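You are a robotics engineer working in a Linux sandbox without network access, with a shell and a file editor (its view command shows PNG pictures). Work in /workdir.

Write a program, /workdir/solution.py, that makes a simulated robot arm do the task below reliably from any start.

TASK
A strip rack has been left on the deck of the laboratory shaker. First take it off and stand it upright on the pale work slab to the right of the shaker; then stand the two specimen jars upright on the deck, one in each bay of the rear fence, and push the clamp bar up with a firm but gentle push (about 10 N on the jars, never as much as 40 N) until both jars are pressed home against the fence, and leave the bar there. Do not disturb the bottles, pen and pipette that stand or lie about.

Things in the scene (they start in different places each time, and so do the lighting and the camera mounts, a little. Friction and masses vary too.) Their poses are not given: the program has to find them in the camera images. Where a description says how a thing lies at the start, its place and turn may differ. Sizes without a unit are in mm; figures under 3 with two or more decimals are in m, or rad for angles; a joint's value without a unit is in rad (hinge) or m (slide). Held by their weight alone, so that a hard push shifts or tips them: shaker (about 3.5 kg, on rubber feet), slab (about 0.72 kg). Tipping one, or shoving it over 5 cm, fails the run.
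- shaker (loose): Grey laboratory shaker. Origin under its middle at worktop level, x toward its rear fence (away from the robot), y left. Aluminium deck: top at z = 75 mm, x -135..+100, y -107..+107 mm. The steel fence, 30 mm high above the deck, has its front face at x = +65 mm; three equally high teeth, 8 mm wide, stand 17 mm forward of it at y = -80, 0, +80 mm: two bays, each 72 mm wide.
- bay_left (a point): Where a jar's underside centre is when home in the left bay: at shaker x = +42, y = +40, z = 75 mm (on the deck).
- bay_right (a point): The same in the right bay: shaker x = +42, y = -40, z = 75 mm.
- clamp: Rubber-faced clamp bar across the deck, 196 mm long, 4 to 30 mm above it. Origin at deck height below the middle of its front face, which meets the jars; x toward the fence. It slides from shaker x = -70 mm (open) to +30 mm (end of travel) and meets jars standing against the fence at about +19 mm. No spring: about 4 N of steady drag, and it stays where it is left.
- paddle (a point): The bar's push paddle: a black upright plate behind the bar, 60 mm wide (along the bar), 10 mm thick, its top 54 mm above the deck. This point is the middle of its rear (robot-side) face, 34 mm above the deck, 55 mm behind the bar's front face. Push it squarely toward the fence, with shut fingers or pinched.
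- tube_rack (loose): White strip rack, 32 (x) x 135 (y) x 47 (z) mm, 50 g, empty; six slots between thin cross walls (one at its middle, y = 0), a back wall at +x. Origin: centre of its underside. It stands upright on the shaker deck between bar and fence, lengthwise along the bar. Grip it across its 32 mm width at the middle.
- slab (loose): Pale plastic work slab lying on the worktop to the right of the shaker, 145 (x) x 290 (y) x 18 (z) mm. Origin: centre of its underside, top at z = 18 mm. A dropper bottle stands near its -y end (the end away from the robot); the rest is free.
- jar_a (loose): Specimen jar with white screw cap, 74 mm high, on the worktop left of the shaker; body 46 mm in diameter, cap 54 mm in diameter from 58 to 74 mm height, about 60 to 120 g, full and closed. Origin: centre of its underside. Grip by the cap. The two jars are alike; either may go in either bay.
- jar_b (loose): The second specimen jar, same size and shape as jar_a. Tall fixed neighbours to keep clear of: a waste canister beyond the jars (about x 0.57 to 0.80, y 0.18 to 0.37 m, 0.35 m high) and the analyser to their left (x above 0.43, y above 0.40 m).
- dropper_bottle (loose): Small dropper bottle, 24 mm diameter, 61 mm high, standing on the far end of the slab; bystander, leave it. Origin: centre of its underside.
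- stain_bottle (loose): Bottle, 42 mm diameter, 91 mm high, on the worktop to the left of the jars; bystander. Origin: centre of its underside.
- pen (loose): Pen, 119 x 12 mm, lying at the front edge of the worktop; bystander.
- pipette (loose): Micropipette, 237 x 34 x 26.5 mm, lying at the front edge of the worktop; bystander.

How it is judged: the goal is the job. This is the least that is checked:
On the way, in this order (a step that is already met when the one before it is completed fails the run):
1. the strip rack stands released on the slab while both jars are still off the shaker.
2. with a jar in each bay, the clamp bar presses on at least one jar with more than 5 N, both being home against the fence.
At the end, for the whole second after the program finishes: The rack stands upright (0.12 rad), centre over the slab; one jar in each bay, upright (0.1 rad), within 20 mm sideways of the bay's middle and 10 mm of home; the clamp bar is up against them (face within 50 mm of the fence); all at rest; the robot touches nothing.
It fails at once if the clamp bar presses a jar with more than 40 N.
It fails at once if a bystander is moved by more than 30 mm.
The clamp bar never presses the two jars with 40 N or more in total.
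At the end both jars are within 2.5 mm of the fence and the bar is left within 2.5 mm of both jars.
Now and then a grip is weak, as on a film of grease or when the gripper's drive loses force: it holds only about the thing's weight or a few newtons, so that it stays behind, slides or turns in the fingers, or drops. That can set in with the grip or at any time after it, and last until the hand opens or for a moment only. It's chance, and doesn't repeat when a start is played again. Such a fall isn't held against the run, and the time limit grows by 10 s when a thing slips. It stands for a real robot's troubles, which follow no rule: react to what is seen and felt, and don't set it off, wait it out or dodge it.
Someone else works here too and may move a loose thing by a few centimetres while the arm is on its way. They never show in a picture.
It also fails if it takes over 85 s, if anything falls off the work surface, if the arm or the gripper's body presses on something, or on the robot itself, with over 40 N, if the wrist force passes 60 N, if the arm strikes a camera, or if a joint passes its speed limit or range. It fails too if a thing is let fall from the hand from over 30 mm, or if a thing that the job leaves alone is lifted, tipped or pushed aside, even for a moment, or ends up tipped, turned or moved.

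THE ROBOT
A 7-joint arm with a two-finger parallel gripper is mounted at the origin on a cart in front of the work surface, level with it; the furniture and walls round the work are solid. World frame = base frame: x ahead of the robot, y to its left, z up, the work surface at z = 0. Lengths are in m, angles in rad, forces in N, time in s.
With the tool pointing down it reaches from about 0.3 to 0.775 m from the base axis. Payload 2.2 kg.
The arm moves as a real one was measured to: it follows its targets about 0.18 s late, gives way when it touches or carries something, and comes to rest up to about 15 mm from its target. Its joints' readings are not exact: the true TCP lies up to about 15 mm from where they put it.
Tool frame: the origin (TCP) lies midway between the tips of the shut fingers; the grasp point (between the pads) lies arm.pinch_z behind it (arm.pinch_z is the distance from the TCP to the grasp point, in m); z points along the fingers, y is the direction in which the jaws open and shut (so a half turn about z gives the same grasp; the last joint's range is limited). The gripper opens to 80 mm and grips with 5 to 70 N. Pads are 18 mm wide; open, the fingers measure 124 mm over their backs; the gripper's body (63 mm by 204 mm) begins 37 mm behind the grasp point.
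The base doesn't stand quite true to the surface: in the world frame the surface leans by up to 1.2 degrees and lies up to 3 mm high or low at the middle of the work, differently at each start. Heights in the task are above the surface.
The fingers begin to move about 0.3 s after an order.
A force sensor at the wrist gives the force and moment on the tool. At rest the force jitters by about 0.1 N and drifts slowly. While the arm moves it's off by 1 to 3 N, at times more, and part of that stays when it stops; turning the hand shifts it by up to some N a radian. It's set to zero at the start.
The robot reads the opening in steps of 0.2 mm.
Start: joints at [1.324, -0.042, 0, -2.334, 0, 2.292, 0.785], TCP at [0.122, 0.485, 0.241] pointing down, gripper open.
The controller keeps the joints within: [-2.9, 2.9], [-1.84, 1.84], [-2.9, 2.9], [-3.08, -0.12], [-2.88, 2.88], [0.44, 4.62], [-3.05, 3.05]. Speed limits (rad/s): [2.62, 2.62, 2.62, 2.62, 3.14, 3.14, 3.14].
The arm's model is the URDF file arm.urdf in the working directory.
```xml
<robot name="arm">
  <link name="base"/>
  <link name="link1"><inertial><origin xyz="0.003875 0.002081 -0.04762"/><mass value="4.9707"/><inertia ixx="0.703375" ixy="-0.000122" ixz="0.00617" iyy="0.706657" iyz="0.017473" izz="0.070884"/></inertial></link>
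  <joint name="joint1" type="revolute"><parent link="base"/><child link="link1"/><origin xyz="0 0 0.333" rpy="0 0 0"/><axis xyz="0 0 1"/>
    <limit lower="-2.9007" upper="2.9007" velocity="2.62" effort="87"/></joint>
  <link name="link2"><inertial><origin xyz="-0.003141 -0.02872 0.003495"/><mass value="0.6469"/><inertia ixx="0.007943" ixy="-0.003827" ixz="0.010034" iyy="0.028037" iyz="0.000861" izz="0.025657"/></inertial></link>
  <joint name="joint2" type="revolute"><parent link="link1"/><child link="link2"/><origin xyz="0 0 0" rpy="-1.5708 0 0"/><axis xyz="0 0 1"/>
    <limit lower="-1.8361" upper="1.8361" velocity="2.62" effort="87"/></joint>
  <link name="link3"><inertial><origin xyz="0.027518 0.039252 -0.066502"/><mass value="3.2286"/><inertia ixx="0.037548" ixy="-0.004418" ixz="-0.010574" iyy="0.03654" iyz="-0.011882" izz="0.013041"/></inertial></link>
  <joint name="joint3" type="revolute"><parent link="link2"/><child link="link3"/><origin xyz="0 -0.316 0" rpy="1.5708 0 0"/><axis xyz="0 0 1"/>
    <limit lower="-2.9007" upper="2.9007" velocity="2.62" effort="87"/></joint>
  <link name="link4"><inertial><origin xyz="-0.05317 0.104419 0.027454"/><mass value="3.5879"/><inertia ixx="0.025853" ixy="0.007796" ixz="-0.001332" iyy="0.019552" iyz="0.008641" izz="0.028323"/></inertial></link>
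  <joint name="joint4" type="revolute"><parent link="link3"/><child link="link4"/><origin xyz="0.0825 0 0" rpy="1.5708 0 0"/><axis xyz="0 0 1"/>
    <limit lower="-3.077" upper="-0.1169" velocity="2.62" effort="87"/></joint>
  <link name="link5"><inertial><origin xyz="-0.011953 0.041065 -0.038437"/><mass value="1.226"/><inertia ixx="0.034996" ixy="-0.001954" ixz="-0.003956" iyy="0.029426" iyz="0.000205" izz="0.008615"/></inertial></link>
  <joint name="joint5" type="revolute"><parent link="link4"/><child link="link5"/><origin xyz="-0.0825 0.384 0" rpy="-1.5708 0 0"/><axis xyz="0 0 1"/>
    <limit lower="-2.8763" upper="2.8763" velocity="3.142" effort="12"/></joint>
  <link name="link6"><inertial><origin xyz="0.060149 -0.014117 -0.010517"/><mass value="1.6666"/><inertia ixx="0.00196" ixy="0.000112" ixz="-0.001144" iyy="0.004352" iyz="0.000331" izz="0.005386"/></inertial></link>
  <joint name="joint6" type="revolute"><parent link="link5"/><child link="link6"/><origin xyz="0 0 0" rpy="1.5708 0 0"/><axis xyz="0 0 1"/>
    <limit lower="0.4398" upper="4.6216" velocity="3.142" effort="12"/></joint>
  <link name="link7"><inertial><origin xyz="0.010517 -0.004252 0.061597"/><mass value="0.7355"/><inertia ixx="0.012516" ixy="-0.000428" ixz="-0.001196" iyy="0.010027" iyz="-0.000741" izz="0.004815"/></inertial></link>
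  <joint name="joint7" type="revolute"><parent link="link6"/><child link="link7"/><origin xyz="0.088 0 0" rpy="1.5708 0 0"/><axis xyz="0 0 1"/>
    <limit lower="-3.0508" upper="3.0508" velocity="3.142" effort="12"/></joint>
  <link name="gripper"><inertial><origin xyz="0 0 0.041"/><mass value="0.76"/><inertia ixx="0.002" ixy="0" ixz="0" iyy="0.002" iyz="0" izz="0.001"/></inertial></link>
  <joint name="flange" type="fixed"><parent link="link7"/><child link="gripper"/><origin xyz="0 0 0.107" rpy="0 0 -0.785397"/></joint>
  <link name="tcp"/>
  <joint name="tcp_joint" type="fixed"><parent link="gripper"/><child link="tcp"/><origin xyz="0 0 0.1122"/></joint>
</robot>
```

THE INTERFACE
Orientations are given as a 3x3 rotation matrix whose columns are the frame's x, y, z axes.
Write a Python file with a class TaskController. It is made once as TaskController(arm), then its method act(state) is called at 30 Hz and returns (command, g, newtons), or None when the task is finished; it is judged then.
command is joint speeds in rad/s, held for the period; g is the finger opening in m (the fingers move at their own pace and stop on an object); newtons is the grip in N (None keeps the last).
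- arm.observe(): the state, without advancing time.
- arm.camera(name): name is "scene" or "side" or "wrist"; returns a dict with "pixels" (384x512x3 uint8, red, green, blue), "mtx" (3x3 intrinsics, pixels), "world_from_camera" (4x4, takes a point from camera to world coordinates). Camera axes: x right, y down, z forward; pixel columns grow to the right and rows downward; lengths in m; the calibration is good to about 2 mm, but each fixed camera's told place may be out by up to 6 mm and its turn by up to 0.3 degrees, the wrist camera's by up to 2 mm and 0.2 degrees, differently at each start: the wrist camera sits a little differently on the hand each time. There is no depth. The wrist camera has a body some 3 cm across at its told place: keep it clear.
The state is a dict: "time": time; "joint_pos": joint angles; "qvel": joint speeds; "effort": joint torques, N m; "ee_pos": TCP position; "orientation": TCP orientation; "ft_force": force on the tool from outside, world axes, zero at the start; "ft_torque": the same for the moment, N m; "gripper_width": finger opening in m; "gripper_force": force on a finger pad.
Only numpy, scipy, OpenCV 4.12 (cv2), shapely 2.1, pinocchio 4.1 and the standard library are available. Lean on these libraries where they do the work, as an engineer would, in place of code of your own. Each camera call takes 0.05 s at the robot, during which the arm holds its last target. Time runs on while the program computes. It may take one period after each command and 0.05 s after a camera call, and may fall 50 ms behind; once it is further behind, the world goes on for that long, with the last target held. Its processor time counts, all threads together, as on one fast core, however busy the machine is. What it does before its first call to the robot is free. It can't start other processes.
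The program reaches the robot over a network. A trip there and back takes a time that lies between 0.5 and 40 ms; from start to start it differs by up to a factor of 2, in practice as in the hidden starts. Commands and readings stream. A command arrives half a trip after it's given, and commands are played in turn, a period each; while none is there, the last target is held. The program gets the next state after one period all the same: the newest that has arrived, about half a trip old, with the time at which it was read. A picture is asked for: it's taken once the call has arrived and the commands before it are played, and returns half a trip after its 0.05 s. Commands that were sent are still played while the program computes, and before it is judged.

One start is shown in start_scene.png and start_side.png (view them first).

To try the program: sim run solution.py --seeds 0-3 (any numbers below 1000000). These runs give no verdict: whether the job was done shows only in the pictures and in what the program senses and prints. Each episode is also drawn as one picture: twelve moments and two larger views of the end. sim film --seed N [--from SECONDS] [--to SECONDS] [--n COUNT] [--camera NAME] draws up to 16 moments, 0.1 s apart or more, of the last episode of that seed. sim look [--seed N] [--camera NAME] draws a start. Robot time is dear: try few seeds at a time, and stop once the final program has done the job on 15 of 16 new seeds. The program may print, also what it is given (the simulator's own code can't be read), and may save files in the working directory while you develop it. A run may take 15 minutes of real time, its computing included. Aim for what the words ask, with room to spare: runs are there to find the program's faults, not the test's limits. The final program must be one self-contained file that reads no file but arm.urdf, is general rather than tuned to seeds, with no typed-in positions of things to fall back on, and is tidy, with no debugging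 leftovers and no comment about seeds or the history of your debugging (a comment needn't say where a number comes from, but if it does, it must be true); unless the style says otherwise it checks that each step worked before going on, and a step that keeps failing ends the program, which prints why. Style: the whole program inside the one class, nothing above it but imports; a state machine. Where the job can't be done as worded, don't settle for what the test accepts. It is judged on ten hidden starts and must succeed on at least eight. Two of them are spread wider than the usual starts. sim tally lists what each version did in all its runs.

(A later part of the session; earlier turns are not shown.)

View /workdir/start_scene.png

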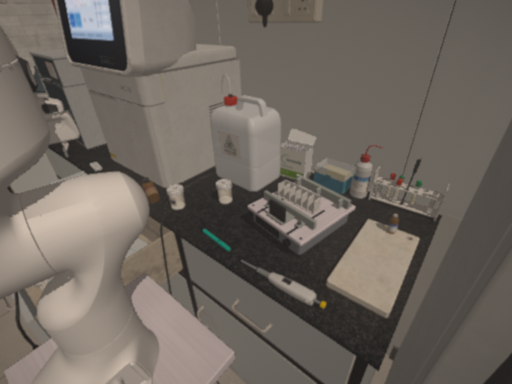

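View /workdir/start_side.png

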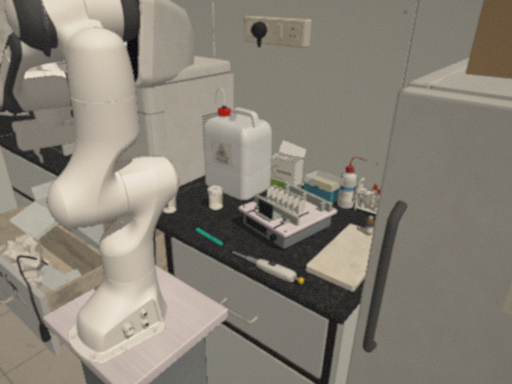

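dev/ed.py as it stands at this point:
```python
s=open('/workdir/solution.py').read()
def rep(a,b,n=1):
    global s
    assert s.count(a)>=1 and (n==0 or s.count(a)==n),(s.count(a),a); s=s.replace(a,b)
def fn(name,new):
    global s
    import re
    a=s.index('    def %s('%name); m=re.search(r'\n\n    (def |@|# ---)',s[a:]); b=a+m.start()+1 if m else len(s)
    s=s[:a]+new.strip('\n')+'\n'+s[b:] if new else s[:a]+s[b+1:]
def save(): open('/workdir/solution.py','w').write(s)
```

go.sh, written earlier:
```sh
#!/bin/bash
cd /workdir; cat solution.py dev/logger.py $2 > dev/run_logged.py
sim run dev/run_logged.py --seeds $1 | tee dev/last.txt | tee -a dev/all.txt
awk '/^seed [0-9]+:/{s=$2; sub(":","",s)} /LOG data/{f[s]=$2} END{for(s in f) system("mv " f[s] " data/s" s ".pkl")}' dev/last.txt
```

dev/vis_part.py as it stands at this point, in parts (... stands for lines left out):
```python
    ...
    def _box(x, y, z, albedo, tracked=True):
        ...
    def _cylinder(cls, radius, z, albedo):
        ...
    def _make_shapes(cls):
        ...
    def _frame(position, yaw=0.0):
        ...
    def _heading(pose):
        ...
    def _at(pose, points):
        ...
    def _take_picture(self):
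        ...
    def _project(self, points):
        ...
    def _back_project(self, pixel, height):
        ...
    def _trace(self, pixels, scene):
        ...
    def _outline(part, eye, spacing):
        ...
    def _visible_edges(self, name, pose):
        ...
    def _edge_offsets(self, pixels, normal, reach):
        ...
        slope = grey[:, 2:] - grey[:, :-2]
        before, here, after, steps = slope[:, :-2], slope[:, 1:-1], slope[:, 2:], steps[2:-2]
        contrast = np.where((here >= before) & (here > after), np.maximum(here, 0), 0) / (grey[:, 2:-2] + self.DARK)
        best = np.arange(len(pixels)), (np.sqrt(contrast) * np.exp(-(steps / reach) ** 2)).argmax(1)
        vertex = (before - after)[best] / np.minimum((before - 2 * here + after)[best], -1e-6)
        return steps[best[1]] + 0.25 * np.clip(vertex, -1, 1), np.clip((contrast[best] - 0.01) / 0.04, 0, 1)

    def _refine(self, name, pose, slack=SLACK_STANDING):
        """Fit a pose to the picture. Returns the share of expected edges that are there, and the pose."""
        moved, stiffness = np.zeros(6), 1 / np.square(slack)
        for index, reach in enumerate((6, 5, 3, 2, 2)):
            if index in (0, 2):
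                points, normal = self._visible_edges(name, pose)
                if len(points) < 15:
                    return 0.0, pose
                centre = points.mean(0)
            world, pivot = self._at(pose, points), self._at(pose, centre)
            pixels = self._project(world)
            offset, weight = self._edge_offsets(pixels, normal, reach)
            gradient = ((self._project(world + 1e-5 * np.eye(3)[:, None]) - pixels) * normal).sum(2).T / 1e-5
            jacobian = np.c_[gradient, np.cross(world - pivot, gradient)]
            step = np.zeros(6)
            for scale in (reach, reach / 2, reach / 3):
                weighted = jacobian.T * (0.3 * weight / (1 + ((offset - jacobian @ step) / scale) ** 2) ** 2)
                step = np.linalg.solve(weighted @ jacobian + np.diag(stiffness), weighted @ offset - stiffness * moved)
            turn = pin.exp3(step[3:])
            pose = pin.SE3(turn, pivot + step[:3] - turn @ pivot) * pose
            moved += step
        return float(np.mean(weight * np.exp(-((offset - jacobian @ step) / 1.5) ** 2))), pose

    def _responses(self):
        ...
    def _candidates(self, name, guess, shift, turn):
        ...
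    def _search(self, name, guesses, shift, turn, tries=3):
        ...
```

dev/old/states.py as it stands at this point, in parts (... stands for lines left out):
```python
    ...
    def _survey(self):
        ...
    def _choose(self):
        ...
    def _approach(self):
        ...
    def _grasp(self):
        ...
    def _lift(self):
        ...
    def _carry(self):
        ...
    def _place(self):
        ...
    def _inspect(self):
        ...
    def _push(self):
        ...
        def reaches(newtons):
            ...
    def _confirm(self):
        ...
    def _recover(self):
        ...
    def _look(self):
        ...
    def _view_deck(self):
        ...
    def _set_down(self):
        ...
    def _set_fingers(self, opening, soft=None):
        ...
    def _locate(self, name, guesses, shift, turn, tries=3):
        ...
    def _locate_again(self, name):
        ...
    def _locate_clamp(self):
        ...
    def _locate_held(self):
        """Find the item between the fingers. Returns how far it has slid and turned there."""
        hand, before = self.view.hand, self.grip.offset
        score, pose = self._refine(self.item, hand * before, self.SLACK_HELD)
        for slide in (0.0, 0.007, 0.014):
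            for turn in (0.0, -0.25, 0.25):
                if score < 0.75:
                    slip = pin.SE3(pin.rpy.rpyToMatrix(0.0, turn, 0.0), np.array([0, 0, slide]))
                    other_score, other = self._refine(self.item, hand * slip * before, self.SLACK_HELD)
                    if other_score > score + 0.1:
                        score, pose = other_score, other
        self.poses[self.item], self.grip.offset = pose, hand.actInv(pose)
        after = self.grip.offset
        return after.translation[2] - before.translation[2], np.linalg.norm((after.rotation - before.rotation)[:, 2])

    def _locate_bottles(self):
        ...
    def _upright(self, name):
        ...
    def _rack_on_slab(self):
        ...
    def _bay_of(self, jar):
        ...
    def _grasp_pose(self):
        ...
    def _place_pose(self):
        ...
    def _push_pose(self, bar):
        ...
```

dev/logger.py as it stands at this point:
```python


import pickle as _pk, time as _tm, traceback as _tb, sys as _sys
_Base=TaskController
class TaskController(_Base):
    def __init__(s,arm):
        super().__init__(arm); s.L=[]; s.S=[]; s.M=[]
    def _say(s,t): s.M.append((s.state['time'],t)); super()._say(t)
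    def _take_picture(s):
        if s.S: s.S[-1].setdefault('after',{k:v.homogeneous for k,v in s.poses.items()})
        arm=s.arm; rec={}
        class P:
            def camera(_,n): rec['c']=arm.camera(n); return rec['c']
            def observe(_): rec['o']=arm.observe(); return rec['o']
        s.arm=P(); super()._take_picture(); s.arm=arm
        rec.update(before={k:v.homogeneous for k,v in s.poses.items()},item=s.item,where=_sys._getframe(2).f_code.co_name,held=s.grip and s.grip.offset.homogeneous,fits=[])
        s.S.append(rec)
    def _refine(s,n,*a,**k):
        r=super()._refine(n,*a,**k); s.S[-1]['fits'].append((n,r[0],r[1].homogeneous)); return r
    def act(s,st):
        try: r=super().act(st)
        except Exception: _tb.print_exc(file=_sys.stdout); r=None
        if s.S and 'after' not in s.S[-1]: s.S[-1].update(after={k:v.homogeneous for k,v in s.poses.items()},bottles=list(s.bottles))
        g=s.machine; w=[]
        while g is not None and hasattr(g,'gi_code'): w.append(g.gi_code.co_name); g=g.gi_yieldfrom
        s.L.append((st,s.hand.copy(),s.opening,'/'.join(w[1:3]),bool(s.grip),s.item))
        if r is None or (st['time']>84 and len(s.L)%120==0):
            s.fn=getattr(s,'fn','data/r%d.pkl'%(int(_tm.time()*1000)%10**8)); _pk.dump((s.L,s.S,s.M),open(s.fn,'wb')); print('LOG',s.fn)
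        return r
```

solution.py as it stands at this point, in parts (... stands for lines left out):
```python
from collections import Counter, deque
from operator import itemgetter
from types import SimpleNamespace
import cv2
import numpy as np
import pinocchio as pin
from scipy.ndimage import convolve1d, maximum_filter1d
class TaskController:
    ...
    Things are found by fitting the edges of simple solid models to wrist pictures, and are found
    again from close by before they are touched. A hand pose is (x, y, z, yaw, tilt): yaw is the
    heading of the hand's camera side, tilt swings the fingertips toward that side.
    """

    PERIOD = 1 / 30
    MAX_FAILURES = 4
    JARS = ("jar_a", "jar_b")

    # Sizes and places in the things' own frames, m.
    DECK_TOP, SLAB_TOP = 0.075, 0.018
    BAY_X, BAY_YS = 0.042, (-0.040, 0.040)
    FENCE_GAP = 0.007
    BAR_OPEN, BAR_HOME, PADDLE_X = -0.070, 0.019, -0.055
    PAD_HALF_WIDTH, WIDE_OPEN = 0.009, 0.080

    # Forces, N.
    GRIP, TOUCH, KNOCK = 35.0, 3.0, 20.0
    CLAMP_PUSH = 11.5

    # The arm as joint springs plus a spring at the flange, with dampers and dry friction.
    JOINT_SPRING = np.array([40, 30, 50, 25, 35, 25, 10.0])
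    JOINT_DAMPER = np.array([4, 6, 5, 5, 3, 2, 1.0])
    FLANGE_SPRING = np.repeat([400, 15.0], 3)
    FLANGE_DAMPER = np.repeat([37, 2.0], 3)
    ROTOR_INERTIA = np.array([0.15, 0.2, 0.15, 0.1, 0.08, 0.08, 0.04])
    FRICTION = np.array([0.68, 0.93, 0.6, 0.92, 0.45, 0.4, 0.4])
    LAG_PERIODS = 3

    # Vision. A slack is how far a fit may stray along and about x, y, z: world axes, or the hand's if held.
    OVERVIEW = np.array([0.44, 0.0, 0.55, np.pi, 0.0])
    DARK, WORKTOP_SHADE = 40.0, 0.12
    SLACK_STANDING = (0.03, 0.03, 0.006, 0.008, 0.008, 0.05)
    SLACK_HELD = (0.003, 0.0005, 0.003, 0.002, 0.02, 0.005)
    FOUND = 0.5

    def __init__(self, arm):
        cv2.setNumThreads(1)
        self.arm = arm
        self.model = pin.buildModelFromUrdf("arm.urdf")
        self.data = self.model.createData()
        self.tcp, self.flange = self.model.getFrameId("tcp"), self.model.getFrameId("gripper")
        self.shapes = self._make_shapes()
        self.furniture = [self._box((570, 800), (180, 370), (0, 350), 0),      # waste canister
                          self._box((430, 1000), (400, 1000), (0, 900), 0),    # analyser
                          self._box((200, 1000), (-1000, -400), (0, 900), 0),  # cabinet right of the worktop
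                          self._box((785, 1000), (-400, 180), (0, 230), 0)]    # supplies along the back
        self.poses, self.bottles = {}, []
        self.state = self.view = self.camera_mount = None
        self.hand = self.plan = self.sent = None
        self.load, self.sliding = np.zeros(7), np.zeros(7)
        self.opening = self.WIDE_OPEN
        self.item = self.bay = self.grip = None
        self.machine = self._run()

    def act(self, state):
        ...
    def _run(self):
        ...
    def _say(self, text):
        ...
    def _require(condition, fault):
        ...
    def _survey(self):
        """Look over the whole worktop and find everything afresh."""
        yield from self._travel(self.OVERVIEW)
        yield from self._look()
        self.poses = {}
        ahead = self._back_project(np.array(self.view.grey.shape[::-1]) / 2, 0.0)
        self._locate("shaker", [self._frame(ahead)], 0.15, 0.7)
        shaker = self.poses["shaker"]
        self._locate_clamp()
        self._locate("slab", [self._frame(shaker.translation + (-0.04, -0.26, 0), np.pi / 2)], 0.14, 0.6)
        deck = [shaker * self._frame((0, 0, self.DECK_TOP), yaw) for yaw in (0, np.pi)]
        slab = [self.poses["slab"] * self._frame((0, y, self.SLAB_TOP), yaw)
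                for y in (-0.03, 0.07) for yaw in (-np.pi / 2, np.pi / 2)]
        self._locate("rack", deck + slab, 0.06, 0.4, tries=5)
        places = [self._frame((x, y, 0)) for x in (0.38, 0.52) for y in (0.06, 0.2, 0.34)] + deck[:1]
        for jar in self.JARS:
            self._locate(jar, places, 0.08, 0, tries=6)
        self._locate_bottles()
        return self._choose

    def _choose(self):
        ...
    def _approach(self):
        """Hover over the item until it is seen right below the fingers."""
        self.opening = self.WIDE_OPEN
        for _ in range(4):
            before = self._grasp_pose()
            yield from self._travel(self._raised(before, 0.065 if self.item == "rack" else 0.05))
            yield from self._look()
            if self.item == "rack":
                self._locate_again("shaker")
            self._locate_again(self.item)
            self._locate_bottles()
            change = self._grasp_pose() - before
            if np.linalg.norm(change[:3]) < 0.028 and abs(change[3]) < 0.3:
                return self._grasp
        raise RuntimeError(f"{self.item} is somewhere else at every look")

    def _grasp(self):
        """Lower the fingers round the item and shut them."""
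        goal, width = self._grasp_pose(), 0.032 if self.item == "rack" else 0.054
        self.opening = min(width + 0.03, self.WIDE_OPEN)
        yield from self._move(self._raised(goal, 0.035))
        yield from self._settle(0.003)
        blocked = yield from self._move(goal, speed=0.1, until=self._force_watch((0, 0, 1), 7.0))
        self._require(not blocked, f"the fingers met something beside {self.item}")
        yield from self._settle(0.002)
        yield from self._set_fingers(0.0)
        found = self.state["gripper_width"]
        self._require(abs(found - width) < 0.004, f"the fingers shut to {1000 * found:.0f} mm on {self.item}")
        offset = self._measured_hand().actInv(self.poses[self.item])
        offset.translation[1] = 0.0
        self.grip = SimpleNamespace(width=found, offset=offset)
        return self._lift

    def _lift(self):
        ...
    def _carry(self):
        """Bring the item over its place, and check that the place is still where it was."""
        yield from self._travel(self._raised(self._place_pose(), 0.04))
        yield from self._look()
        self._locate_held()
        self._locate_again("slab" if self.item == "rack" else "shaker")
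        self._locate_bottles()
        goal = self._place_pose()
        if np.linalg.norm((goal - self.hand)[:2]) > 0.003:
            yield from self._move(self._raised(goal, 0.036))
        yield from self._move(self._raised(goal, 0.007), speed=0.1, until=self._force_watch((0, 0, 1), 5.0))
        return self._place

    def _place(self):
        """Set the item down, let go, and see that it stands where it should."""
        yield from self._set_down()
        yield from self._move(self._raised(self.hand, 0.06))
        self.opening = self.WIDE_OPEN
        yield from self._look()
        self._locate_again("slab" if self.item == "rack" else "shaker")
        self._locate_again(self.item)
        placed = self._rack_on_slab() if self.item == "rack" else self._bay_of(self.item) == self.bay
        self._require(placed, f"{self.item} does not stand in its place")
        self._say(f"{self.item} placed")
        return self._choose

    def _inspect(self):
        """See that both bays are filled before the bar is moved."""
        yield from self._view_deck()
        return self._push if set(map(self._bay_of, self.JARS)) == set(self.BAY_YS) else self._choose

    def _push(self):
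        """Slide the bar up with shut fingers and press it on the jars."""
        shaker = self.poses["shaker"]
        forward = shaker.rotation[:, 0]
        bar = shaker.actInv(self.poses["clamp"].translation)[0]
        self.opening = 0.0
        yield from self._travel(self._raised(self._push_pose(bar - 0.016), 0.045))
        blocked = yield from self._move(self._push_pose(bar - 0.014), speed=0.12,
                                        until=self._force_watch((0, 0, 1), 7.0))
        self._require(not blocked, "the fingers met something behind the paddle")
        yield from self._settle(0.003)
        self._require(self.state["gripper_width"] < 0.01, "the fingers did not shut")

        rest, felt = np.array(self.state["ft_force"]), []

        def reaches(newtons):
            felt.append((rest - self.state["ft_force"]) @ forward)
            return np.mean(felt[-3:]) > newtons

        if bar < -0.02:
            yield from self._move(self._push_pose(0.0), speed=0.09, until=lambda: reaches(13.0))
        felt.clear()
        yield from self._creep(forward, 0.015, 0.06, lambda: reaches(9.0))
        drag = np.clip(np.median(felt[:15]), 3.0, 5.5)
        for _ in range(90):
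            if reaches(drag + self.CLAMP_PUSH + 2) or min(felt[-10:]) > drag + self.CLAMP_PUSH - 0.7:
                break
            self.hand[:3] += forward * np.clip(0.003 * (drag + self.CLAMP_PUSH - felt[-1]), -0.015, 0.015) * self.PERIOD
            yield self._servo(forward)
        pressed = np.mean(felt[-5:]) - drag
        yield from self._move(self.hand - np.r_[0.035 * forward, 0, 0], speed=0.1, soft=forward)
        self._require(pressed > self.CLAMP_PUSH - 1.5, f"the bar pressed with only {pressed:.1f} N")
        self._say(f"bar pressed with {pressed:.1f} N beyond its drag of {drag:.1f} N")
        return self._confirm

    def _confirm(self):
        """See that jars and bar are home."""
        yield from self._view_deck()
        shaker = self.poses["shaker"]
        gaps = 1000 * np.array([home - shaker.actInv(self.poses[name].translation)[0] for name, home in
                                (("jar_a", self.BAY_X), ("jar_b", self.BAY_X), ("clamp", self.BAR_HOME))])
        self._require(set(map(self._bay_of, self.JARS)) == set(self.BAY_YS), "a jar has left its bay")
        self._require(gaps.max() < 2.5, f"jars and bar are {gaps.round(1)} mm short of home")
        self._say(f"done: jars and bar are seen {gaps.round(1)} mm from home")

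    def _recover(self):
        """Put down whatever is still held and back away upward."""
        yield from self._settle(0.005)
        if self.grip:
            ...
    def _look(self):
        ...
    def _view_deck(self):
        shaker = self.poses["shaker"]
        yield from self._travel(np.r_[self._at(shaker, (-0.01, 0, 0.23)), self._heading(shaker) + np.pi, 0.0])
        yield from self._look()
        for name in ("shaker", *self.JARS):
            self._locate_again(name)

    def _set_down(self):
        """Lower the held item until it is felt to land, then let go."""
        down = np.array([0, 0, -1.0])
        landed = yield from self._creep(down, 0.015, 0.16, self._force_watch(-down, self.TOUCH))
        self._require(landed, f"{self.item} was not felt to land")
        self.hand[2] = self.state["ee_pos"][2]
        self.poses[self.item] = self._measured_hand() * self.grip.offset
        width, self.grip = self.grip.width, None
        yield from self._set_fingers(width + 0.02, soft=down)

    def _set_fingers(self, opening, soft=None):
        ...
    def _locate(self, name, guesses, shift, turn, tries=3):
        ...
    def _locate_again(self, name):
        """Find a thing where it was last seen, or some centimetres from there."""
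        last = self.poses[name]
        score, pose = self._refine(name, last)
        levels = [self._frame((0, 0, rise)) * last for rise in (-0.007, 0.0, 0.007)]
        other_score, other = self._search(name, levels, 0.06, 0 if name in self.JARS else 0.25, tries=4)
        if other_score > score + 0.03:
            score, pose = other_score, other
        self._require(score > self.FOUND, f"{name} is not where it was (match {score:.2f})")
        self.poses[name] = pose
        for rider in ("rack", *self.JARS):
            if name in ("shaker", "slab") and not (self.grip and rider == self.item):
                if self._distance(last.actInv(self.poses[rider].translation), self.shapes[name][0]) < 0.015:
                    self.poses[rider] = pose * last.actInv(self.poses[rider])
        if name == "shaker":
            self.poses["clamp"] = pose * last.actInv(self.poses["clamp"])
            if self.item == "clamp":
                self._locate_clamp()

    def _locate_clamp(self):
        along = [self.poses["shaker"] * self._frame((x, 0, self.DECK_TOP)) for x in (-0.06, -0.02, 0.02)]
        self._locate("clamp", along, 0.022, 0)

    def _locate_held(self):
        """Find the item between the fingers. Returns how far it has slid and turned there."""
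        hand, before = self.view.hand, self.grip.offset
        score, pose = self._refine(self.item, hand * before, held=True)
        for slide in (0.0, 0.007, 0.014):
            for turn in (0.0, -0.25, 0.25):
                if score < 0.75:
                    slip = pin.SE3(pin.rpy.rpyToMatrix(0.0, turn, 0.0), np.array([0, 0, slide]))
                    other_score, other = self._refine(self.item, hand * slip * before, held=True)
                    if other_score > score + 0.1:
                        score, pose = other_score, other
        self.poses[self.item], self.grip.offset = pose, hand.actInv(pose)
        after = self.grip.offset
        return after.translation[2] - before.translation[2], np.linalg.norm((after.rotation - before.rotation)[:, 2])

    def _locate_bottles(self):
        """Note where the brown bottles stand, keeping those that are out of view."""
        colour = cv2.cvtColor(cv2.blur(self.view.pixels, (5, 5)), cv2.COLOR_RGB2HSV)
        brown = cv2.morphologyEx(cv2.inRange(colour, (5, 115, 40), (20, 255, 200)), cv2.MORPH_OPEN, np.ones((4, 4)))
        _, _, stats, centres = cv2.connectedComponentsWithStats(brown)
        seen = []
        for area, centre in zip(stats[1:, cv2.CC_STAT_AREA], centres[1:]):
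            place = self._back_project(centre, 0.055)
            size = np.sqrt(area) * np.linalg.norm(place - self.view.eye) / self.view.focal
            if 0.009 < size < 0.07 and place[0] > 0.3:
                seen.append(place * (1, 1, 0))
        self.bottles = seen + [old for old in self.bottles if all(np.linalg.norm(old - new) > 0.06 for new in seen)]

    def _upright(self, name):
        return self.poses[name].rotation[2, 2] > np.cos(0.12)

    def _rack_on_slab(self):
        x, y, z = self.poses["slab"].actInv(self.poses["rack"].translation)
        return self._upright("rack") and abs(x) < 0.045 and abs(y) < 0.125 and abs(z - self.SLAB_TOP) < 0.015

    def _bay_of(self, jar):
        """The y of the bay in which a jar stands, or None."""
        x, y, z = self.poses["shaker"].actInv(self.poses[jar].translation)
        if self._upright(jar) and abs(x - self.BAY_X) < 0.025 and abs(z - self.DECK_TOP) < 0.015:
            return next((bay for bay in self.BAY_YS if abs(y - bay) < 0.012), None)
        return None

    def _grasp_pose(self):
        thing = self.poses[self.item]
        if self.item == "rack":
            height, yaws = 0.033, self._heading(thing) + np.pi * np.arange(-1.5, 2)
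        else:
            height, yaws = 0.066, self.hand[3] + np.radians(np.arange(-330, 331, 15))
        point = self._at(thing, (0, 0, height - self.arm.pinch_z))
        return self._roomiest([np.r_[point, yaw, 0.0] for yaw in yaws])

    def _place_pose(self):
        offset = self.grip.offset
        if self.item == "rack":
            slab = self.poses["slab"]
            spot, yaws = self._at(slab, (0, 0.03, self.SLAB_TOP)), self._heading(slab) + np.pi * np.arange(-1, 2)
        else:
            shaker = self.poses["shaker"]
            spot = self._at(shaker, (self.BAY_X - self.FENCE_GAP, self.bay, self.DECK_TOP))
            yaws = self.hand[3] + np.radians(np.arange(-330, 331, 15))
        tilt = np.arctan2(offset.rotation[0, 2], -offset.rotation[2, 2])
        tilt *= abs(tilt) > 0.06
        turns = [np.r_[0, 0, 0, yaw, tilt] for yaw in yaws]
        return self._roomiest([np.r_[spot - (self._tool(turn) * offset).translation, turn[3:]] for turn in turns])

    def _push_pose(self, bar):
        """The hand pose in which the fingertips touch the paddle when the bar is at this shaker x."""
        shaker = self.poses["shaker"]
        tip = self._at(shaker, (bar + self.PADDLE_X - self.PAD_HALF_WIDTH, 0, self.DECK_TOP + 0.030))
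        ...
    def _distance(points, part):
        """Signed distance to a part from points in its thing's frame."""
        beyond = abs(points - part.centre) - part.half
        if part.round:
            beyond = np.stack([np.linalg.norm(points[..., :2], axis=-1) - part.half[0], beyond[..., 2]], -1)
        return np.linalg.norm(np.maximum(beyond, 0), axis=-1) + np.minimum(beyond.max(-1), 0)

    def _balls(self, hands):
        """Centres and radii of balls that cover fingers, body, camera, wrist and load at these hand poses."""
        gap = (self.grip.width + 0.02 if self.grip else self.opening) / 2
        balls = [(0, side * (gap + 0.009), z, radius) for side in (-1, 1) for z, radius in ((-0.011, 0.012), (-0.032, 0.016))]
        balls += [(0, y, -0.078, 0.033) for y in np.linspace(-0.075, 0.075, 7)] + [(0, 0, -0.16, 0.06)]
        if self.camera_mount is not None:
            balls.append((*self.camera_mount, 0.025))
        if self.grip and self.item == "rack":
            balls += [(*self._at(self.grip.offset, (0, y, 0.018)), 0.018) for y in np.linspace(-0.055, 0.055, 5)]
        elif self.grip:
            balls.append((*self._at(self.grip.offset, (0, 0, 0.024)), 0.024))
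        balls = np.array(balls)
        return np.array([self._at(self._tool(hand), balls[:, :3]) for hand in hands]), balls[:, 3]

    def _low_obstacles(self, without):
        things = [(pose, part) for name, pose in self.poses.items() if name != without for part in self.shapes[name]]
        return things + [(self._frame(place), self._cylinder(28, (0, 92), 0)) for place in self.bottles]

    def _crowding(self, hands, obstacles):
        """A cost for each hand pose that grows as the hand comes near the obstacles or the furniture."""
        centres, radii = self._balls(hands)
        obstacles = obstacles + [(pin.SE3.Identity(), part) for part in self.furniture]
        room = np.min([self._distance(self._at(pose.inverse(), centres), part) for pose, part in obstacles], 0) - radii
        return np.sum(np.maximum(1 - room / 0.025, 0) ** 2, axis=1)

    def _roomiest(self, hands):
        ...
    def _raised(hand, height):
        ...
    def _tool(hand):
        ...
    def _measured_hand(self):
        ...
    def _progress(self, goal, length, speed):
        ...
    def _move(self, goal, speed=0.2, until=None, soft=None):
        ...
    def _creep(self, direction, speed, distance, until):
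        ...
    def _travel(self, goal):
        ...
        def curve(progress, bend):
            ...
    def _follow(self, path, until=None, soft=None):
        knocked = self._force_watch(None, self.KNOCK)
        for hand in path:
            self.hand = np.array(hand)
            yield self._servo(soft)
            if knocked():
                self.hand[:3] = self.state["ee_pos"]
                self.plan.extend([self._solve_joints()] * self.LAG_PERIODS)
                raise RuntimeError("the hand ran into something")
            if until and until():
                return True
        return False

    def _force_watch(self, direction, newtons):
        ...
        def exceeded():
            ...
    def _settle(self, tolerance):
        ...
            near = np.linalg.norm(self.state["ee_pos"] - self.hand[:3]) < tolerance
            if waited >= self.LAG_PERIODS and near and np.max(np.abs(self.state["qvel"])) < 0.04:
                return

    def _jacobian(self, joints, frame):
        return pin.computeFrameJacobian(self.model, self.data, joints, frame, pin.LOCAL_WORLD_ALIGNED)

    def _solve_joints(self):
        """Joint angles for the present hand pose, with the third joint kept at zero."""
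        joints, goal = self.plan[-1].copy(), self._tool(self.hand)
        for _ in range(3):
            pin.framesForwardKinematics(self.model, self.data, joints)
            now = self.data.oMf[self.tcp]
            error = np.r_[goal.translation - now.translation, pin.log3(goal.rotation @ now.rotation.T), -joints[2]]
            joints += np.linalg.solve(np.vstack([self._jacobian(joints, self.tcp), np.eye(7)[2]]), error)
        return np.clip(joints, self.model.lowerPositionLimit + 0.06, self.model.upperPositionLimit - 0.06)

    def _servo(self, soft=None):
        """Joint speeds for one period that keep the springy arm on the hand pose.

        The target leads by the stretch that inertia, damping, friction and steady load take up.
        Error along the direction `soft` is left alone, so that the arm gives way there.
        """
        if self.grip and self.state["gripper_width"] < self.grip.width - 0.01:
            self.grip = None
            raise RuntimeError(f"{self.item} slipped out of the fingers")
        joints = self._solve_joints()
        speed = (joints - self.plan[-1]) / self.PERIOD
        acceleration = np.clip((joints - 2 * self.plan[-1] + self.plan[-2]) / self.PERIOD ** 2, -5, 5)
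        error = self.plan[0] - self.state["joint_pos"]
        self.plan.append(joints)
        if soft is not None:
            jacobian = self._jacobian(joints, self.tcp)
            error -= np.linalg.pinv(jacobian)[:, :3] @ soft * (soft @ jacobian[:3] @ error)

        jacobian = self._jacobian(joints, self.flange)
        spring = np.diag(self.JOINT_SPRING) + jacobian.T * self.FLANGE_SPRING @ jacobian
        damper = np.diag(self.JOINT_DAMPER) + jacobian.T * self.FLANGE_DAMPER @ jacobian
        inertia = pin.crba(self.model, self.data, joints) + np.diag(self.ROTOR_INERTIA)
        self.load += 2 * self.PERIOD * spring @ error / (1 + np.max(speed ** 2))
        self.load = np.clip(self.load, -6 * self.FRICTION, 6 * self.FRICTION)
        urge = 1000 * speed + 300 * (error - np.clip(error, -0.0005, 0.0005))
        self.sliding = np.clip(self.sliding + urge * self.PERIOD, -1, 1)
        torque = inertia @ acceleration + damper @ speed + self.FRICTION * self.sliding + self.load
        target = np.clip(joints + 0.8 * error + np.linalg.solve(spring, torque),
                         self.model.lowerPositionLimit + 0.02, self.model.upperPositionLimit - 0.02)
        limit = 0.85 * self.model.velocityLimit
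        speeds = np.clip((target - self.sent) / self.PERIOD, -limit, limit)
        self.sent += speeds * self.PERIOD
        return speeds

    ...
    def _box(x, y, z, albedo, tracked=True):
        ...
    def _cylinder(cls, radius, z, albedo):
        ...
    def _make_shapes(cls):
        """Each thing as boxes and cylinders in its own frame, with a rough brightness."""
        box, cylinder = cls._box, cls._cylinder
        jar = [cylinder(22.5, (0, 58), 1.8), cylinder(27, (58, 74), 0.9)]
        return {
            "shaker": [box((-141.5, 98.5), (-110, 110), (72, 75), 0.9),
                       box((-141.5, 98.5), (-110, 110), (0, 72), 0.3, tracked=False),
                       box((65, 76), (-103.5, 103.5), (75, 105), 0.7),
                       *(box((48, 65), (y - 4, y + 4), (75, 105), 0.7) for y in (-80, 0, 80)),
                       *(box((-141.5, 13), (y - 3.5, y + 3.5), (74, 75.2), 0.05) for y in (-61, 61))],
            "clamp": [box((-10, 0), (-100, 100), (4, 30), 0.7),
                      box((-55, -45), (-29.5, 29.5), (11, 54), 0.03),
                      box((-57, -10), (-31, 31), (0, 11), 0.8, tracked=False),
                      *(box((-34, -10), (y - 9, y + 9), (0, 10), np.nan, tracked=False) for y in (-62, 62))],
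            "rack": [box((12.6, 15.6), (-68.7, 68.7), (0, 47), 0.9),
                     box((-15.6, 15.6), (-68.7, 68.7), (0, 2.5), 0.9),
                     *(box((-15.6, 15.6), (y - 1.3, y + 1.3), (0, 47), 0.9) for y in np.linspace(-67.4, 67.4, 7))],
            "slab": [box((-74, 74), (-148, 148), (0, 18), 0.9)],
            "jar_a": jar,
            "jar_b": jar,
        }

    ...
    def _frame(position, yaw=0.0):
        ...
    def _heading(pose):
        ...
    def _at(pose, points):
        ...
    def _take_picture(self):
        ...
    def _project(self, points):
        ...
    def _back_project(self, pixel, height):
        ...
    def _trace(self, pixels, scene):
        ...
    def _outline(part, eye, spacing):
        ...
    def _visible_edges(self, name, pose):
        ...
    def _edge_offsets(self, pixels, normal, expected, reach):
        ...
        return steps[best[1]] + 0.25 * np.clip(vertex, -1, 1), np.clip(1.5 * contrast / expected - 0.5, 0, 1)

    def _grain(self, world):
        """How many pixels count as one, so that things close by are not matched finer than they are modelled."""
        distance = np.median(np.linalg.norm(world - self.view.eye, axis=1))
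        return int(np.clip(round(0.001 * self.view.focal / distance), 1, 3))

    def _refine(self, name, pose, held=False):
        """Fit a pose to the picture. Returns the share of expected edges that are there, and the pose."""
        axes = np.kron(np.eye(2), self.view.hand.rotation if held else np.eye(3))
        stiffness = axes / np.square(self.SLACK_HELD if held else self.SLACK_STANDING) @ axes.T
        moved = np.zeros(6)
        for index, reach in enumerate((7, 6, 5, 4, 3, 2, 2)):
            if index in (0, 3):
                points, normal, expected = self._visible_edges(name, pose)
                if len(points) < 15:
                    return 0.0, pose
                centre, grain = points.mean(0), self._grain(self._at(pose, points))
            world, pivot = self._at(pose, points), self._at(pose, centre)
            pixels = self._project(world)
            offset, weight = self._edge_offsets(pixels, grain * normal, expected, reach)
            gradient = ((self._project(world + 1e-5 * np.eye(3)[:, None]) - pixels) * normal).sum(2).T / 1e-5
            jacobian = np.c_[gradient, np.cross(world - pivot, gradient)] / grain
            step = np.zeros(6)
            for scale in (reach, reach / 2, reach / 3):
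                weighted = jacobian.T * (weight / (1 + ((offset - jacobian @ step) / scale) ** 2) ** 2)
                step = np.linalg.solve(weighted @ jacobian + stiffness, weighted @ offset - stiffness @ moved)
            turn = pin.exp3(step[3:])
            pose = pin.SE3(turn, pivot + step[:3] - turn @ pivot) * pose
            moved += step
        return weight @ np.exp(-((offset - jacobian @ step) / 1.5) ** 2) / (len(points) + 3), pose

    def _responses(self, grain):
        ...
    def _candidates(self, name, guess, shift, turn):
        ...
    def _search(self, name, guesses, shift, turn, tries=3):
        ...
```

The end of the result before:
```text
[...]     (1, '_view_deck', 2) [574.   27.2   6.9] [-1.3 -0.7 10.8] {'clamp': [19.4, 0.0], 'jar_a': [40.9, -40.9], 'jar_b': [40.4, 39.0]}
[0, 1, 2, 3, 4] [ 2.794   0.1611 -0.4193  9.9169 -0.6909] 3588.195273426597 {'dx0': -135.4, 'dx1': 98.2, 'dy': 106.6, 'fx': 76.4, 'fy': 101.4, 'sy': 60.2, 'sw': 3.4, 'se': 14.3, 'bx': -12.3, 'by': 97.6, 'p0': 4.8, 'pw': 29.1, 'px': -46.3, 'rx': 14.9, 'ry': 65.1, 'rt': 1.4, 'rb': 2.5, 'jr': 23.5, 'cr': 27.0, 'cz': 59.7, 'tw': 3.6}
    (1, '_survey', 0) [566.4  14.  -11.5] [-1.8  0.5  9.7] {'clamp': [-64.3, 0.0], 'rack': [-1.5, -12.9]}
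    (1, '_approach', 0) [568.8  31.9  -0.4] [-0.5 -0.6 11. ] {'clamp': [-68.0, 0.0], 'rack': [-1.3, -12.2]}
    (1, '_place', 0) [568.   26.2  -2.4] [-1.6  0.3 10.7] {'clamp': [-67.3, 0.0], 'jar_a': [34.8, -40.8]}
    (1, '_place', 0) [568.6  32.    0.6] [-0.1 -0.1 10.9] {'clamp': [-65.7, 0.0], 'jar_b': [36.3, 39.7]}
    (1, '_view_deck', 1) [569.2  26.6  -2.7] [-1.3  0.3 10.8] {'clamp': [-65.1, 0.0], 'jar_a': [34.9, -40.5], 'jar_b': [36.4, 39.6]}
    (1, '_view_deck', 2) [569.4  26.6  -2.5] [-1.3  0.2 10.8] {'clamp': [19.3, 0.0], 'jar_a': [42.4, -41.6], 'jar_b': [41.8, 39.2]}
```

```bash
cd /workdir/dev; python3 - <<'E'
import ed
from ed import *
a=ed.s.index('        jar = [cylinder'); b=ed.s.index('            "jar_a": jar,')
ed.s=ed.s[:a]+'''        jar = [cylinder(23, (0, 60), 1.8), cylinder(26.7, (60, 74), 0.9)]
        return {
            "shaker": [box((-135.4, 98.7), (-107, 107), (72, 75), 0.9),                            # deck
                       box((-135.4, 98.7), (-107, 107), (0, 72), 0.3, tracked=False),              # housing
                       box((65, 76), (-101.5, 101.5), (75, 105), 0.7),                             # fence
                       *(box((48, 65), (y - 3.6, y + 3.6), (75, 105), 0.7) for y in (-80, 0, 80)),  # teeth
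                       *(box((-135.4, 14.4), (y - 3.4, y + 3.4), (74, 75.2), 0.05)                 # guide slots
                         for y in (-60.4, 60.4))],
            "clamp": [box((-12.3, 0), (-98, 98), (4, 30), 0.7),                                    # bar
                      box((-55, -46.5), (-29.2, 29.2), (5, 54), 0.03),                             # paddle
                      *(box((-36, -12), (y - 9, y + 9), (0, 10), np.nan, tracked=False)            # runners
                        for y in (-60, 60))],
            "rack": [box((12.5, 15), (-66.8, 66.8), (0, 47), 0.9),                                 # back wall
                     box((-15, 15), (-66.8, 66.8), (0, 2.5), 0.9),                                 # floor
                     *(box((-15, 15), (y - 1.3, y + 1.3), (0, 47), 0.9)                            # cross walls
                       for y in np.linspace(-65.5, 65.5, 7))],
            "slab": [box((-74, 74), (-148, 148), (0, 18), 0.9),
                     box((-55, 55), (-135, -95), (18, 79), np.nan, tracked=False)],                # dropper's end
'''+ed.s[b:]
rep('with a rough brightness."""','with a rough brightness (NaN: unknown)."""')
# refine with selectable slack
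rep("def _refine(self, name, pose, held=False):","def _refine(self, name, pose, slack=SLACK_STANDING):")
rep("self.view.hand.rotation if held else np.eye(3)","self.view.hand.rotation if slack is self.SLACK_HELD else np.eye(3)")
rep("np.square(self.SLACK_HELD if held else self.SLACK_STANDING)","np.square(slack)")
rep("before, held=True)","before, self.SLACK_HELD)",2)
rep("    FOUND = 0.5","    SLACK_SEATED = (0.03, 0.03, 1e-5, 1e-5, 1e-5, 1e-5)\n    FOUND, SURE = 0.5, 0.72")
fn('_locate_clamp','''
    def _locate_clamp(self):
        shaker = self.poses["shaker"]
        self._locate("clamp", [shaker * self._frame((x, 0, self.DECK_TOP)) for x in (-0.06, -0.02, 0.02)], 0.022, 0)
        seated = shaker * self._frame((self._bar_x(), 0, self.DECK_TOP))
        self.poses["clamp"] = self._refine("clamp", seated, self.SLACK_SEATED)[1]
''')
rep('''    def _upright(self''','''    def _bar_x(self):
        return self.poses["shaker"].actInv(self.poses["clamp"].translation)[0]

    def _upright(self''')
fn('_push','''
    def _push(self):
        """Slide the bar up with shut fingers and press it on the jars."""
        forward, bar = self.poses["shaker"].rotation[:, 0], self._bar_x()
        behind = self._push_pose(bar - 0.016)
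        self.opening = 0.0
        yield from self._travel(self._raised(behind, 0.045))
        blocked = yield from self._move(behind, speed=0.12, until=self._force_watch(self.UP, 7.0))
        self._require(not blocked, "the fingers met something behind the paddle")
        yield from self._settle(0.003)
        self._require(self.state["gripper_width"] < 0.01, "the fingers did not shut")

        rest, felt = np.array(self.state["ft_force"]), []

        def exceeds(newtons):
            felt.append((rest - self.state["ft_force"]) @ forward)
            return np.mean(felt[-3:]) > newtons

        if bar < -0.02:
            blocked = yield from self._move(self._push_pose(0.0), speed=0.09, until=lambda: exceeds(13.0))
            self._require(not blocked, "the bar is blocked")
            yield from self._creep(forward, 0.006, lambda: exceeds(13.0))
            self.drag = np.clip(np.median(felt[-10:]), 3.0, 5.5)
        yield from self._creep(forward, 0.05, lambda: exceeds(self.drag + 4.0))
        wanted, push = self.drag + self.CLAMP_PUSH, 0.0
        for _ in range(75):
            if exceeds(wanted + 4.0) or min(felt[-12:]) > wanted - 0.8:
                break
            push = min(push + 3.0 * (wanted - felt[-1]) * self.PERIOD, wanted)
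            yield self._servo(forward, push)
        pressed = np.mean(felt[-5:]) - self.drag
        for easing in np.linspace(push, 0, 8):
            yield self._servo(forward, easing)
        yield from self._move(self.hand - np.r_[0.022 * forward, 0, 0], soft=forward)
        self._require(pressed > self.CLAMP_PUSH - 1.0, f"the bar pressed with only {pressed:.1f} N")
        self._say(f"bar pressed with {pressed:.1f} N beyond its drag of {self.drag:.1f} N")
        return self._confirm
''')
rep("        self.opening = self.WIDE_OPEN\n        self.item =","        self.opening, self.drag = self.WIDE_OPEN, self.BAR_DRAG\n        self.item =")
rep("CLAMP_PUSH = 11.5","BAR_DRAG, CLAMP_PUSH = 4.0, 11.5")
rep('''    JARS = ("jar_a", "jar_b")\n''','''    JARS = ("jar_a", "jar_b")\n    UP = np.array([0, 0, 1.0])\n''')
rep("BAR_OPEN, BAR_HOME, PADDLE_X = -0.070, 0.019, -0.055","BAR_HOME, PADDLE_X = 0.019, -0.055")
rep("self._force_watch((0, 0, 1),","self._force_watch(self.UP,",0)
fn('_confirm','''
    def _confirm(self):
        """See that the bar is home, which leaves the upright jars no room but against the fence."""
        yield from self._view_deck()
        gap = 1000 * (self.BAR_HOME - self._bar_x())
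        self._require(self._bays_filled(), "a jar has left its bay")
        self._require(abs(gap) < 2.0, f"the bar is {gap:.1f} mm short of home")
        self._say(f"done: both jars stand in their bays, the bar is {abs(gap):.1f} mm from home")
''')
rep("if set(map(self._bay_of, self.JARS)) == set(self.BAY_YS) else","if self._bays_filled() else")
rep('''    def _grasp_pose(self''','''    def _bays_filled(self):
        return set(map(self._bay_of, self.JARS)) == set(self.BAY_YS)

    def _grasp_pose(self''')
rep('''        yield from self._travel(np.r_[self._at(shaker, (-0.01, 0, 0.23)), self._heading(shaker) + np.pi, 0.0])
''','''        self.opening = self.WIDE_OPEN
        above = [np.r_[self._at(shaker, (0.02, y, 0.24)), self._heading(shaker) + np.pi, 0.0] for y in (0, -0.03, -0.06)]
        yield from self._travel(self._roomiest(above))
''')
fn('_creep','''
    def _creep(self, direction, distance, until):
        """Advance slowly, giving way to what is met. Returns True if `until` ended the move."""
        advance = np.arange(0, distance, 0.015 * self.PERIOD)[1:, None]
        return (yield from self._follow(self.hand + advance * np.r_[direction, 0, 0], until, direction))
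''')
rep('''        down = np.array([0, 0, -1.0])
        landed = yield from self._creep(down, 0.015, 0.16, self._force_watch(-down, self.TOUCH))
''','''        landed = yield from self._creep(-self.UP, 0.16, self._force_watch(self.UP, self.TOUCH))
''')
rep("soft=down","soft=-self.UP")
rep("def _servo(self, soft=None):","def _servo(self, soft=None, push=0.0):")
rep("Error along the direction `soft` is left alone, so that the arm gives way there.","Along the direction `soft` the error is left alone, so that the arm gives way, and `push` N are added.")
rep('''        if soft is not None:
            jacobian = self._jacobian(joints, self.tcp)
''','''        torque = np.zeros(7)
        if soft is not None:
            jacobian = self._jacobian(joints, self.tcp)
            torque += push * soft @ jacobian[:3]
''')
rep('''        self.load += 2 * self.PERIOD * spring @ error / (1 + np.max(speed ** 2))
        self.load = np.clip(self.load, -6 * self.FRICTION, 6 * self.FRICTION)
''','''        if soft is None:
            self.load += 2 * self.PERIOD * spring @ error / (1 + np.max(speed ** 2))
            self.load = np.clip(self.load, -6 * self.FRICTION, 6 * self.FRICTION)
''')
rep("torque = inertia @","torque += inertia @")
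fn('_solve_joints','''
    def _solve_joints(self, hand, joints):
        """Joint angles near the given ones for a hand pose, with the third joint drawn toward zero."""
        joints, goal = joints * (1, 1, 0.9, 1, 1, 1, 1), self._tool(hand)
        freedom = np.array([1, 1, 0.05, 1, 1, 1, 1])
        for _ in range(3):
            pin.framesForwardKinematics(self.model, self.data, joints)
            now = self.data.oMf[self.tcp]
            error = np.r_[goal.translation - now.translation, pin.log3(goal.rotation @ now.rotation.T)]
            jacobian = self._jacobian(joints, self.tcp)
            joints += freedom * (jacobian.T @ np.linalg.solve(jacobian * freedom @ jacobian.T + 1e-5 * np.eye(6), error))
        return joints

    def _reachable(self, goal):
        """Whether the joints stay within range on the way to a hand pose, and get there."""
        joints = self.plan[-1]
        for hand in np.linspace(self.hand, goal, 16)[1:]:
            joints = self._solve_joints(hand, joints)
            if np.any(joints < self.model.lowerPositionLimit + 0.08) or np.any(joints > self.model.upperPositionLimit - 0.08):
                return False
        return np.linalg.norm(self.data.oMf[self.tcp].translation - goal[:3]) < 0.002
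''')
rep("self.plan.extend([self._solve_joints()] *","self.plan.extend([self._solve_joints(self.hand, self.plan[-1])] *")
rep("        joints = self._solve_joints()\n","""        lowest, highest = self.model.lowerPositionLimit + 0.03, self.model.upperPositionLimit - 0.03
        joints = np.clip(self._solve_joints(self.hand, self.plan[-1]), lowest, highest)
""")
rep('''np.linalg.solve(spring, torque),
                         self.model.lowerPositionLimit + 0.02, self.model.upperPositionLimit - 0.02)''','np.linalg.solve(spring, torque), lowest, highest)')
fn('_roomiest','''
    def _roomiest(self, hands, dislike=0.0):
        """The reachable hand pose with the most room for the least turning."""
        hands = np.array(hands)
        cost = 3 * self._crowding(hands, self._low_obstacles(self.item)) + abs(hands[:, 3] - self.hand[3]) + dislike
        best = next(filter(self._reachable, hands[cost.argsort()]), None)
        self._require(best is not None, f"{self.item} is out of reach")
        return best
''')
fn('_balls','''
    def _balls(self, hands):
        """Centres and radii of balls that cover fingers, body, camera, load and wrist at these hand poses."""
        gap = (self.grip.width + 0.02 if self.grip else self.opening) / 2
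        balls = [(0, side * (gap + 0.009), z, radius) for side in (-1, 1) for z, radius in ((-0.011, 0.012), (-0.032, 0.016))]
        balls += [(0, y, -0.078, 0.033) for y in np.linspace(-0.075, 0.075, 7)]
        balls += [(0, 0, -0.16, 0.055), (0, 0.05, -0.14, 0.04), (0, 0, -0.24, 0.055)]
        if self.camera_mount is not None:
            balls.append((*self.camera_mount, 0.028))
        if self.grip and self.item == "rack":
            balls += [(*self._at(self.grip.offset, (0, y, 0.018)), 0.018) for y in np.linspace(-0.055, 0.055, 5)]
        elif self.grip:
            balls.append((*self._at(self.grip.offset, (0, 0, 0.024)), 0.024))
        balls, centres = np.array(balls), []
        for tool in map(self._tool, hands):
            inward = (tool.rotation.T @ (tool.translation * (-1, -1, 0)))[:2]
            wrist = np.r_[0.088 * inward / np.linalg.norm(inward), -0.219]
            centres.append(self._at(tool, np.vstack([balls[:, :3], wrist])))
        return np.array(centres), np.r_[balls[:, 3], 0.075]
''')
rep("        return things + [(self._frame(place), self._cylinder(28, (0, 92), 0)) for place in self.bottles]","""        things += [(self._frame(place), self._cylinder(28, (0, 92), 0)) for place in self.bottles]
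        return things + [(pin.SE3.Identity(), self._box((0, 1000), (-1000, 1000), (-100, -8), 0))]""")
fn('_grasp_pose','''
    def _grasp_pose(self):
        """A grip across the rack's middle or a jar's cap. On a lying jar the hand leans toward the cap."""
        thing = self.poses[self.item]
        axis = thing.rotation[:, 2]
        lean = np.arccos(min(axis[2], 1.0))
        if self.item == "rack":
            yaws = self._heading(thing) + np.pi * np.arange(-1.5, 3)
        elif lean < 0.2:
            yaws = self.hand[3] + np.radians(np.arange(-330, 331, 15))
        else:
            yaws = np.arctan2(axis[1], axis[0]) + np.pi * np.arange(-1, 3)
        pinch = self._at(thing, (0, 0, 0.031 if self.item == "rack" else 0.066))
        hands, dislike = [], []
        for yaw in yaws:
            square = np.arctan2(-axis[:2] @ (np.cos(yaw), np.sin(yaw)), axis[2])
            for share in (0.0,) if lean < 0.12 else (0.25, 0.35, 0.5, 0.6):
                turn = np.r_[pinch, yaw, share * square]
                hands.append(np.r_[self._at(self._tool(turn), (0, 0, self.arm.pinch_z)), turn[3:]])
                dislike.append(8 * abs(share - 0.5))
        return self._roomiest(hands, np.array(dislike))
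''')
rep('''        for jar in self.JARS:
            self._locate(jar, places, 0.08, 0, tries=6)
''','''        lying = pin.SE3(pin.rpy.rpyToMatrix(0.0, 1.5, 0.0), np.array([-0.037, 0, 0.023]))
        for jar in self.JARS:
            score, pose = self._search(jar, places, 0.08, 0, tries=6)
            if score < self.SURE:
                toppled = [place * self._frame((0, 0, 0), yaw) * lying for place in places for yaw in np.arange(6) * np.pi / 3]
                score, pose = max((score, pose), self._search(jar, toppled, 0.08, 0.55, tries=10), key=itemgetter(0))
            self._require(score > self.FOUND, f"{jar} is not to be seen (match {score:.2f})")
            self.poses[jar] = pose
''')
rep('''            self._locate_again(self.item)
            self._locate_bottles()
            change''','''            self._locate_again(self.item)
            self._locate_neighbours()
            change''')
rep('''    def _locate_bottles(self''','''    def _locate_neighbours(self):
        """Update the bottles, and the other jar if it is plain to see."""
        self._locate_bottles()
        for jar in set(self.JARS) - {self.item}:
            score, pose = self._search(jar, [self.poses[jar]], 0.05, 0)
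            if score > self.SURE:
                self.poses[jar] = pose

    def _locate_bottles(self''')
rep("        self._locate_bottles()\n        goal = self._place_pose()","        goal = self._place_pose()")
rep("abs(z - self.DECK_TOP) < 0.015","abs(z - self.DECK_TOP) < 0.02")
rep("abs(z - self.SLAB_TOP) < 0.015","abs(z - self.SLAB_TOP) < 0.02")
save()
E
cat >> logger.py <<'E'
E
sed -i "s/        g=s.machine; w=\[\]/        if s.grip and st['gripper_force']<20 and not hasattr(s.grip,'told'): s.grip.told=1; s._say('(dev) weak grip felt')\n        g=s.machine; w=[]/" logger.py
./go.sh 5-8
```

```text
seed 5: ran (58.73 s, 1.62 s of it while the program computed)
  peaks (forces smoothed over 0.04 s; joint_speed as a share of its limit): {'wrist_N': 31.28, 'joint_speed': 0.73}
  printed:
     13.9 s  rack placed
     24.7 s  jar_a placed
     28.4 s  grasp failed: the fingers met something beside jar_b
     30.4 s  survey failed: the hand ran into something
     38.1 s  grasp failed: the fingers met something beside jar_b
     40.1 s  survey failed: the hand ran into something
     47.8 s  grasp failed: the fingers met something beside jar_b
     49.8 s  survey failed: the hand ran into something
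     57.4 s  grasp failed: the fingers met something beside jar_b
     57.4 s  giving up, as grasp keeps failing
    LOG data/r16803621.pkl
seed 6: ran (52.45 s, 1.49 s of it while the program computed)
  peaks (forces smoothed over 0.04 s; joint_speed as a share of its limit): {'wrist_N': 15.46, 'joint_speed': 0.73}
  printed:
     14.4 s  rack placed
     25.6 s  jar_a placed
     36.5 s  jar_b placed
     37.8 s  inspect failed: clamp is not to be seen (match 0.22)
     49.1 s  bar pressed with 11.2 N beyond its drag of 5.0 N
     50.9 s  done: both jars stand in their bays, the bar is 0.1 mm from home
    LOG data/r16802065.pkl
seed 7: ran (49.57 s, 1.4 s of it while the program computed)
  peaks (forces smoothed over 0.04 s; joint_speed as a share of its limit): {'wrist_N': 15.55, 'joint_speed': 0.73}
  printed:
     13.6 s  rack placed
     24.3 s  jar_b placed
     36.0 s  jar_a placed
     46.1 s  bar pressed with 11.1 N beyond its drag of 4.3 N
     48.0 s  done: both jars stand in their bays, the bar is 0.4 mm from home
    LOG data/r16800939.pkl
seed 8: ran (61.39 s, 2.0 s of it while the program computed)
  peaks (forces smoothed over 0.04 s; joint_speed as a share of its limit): {'wrist_N': 15.83, 'joint_speed': 0.73}; upsets: ['jar_a was moved 16 mm at 15.4 s']
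  printed:
     14.0 s  rack placed
     19.2 s  (dev) weak grip felt
     19.6 s  lift failed: jar_b slipped out of the fingers
     33.8 s  jar_b placed
     45.3 s  jar_a placed
     46.7 s  inspect failed: clamp is not to be seen (match 0.20)
     57.9 s  bar pressed with 11.2 N beyond its drag of 4.5 N
     59.8 s  done: both jars stand in their bays, the bar is 0.0 mm from home
    LOG data/r16815821.pkl
seed 5 drawn, picture: /workdir/pics/film_14_5.png
seed 6 drawn, picture: /workdir/pics/film_14_6.png
seed 7 drawn, picture: /workdir/pics/film_14_7.png
seed 8 drawn, picture: /workdir/pics/film_14_8.png
4 run
```

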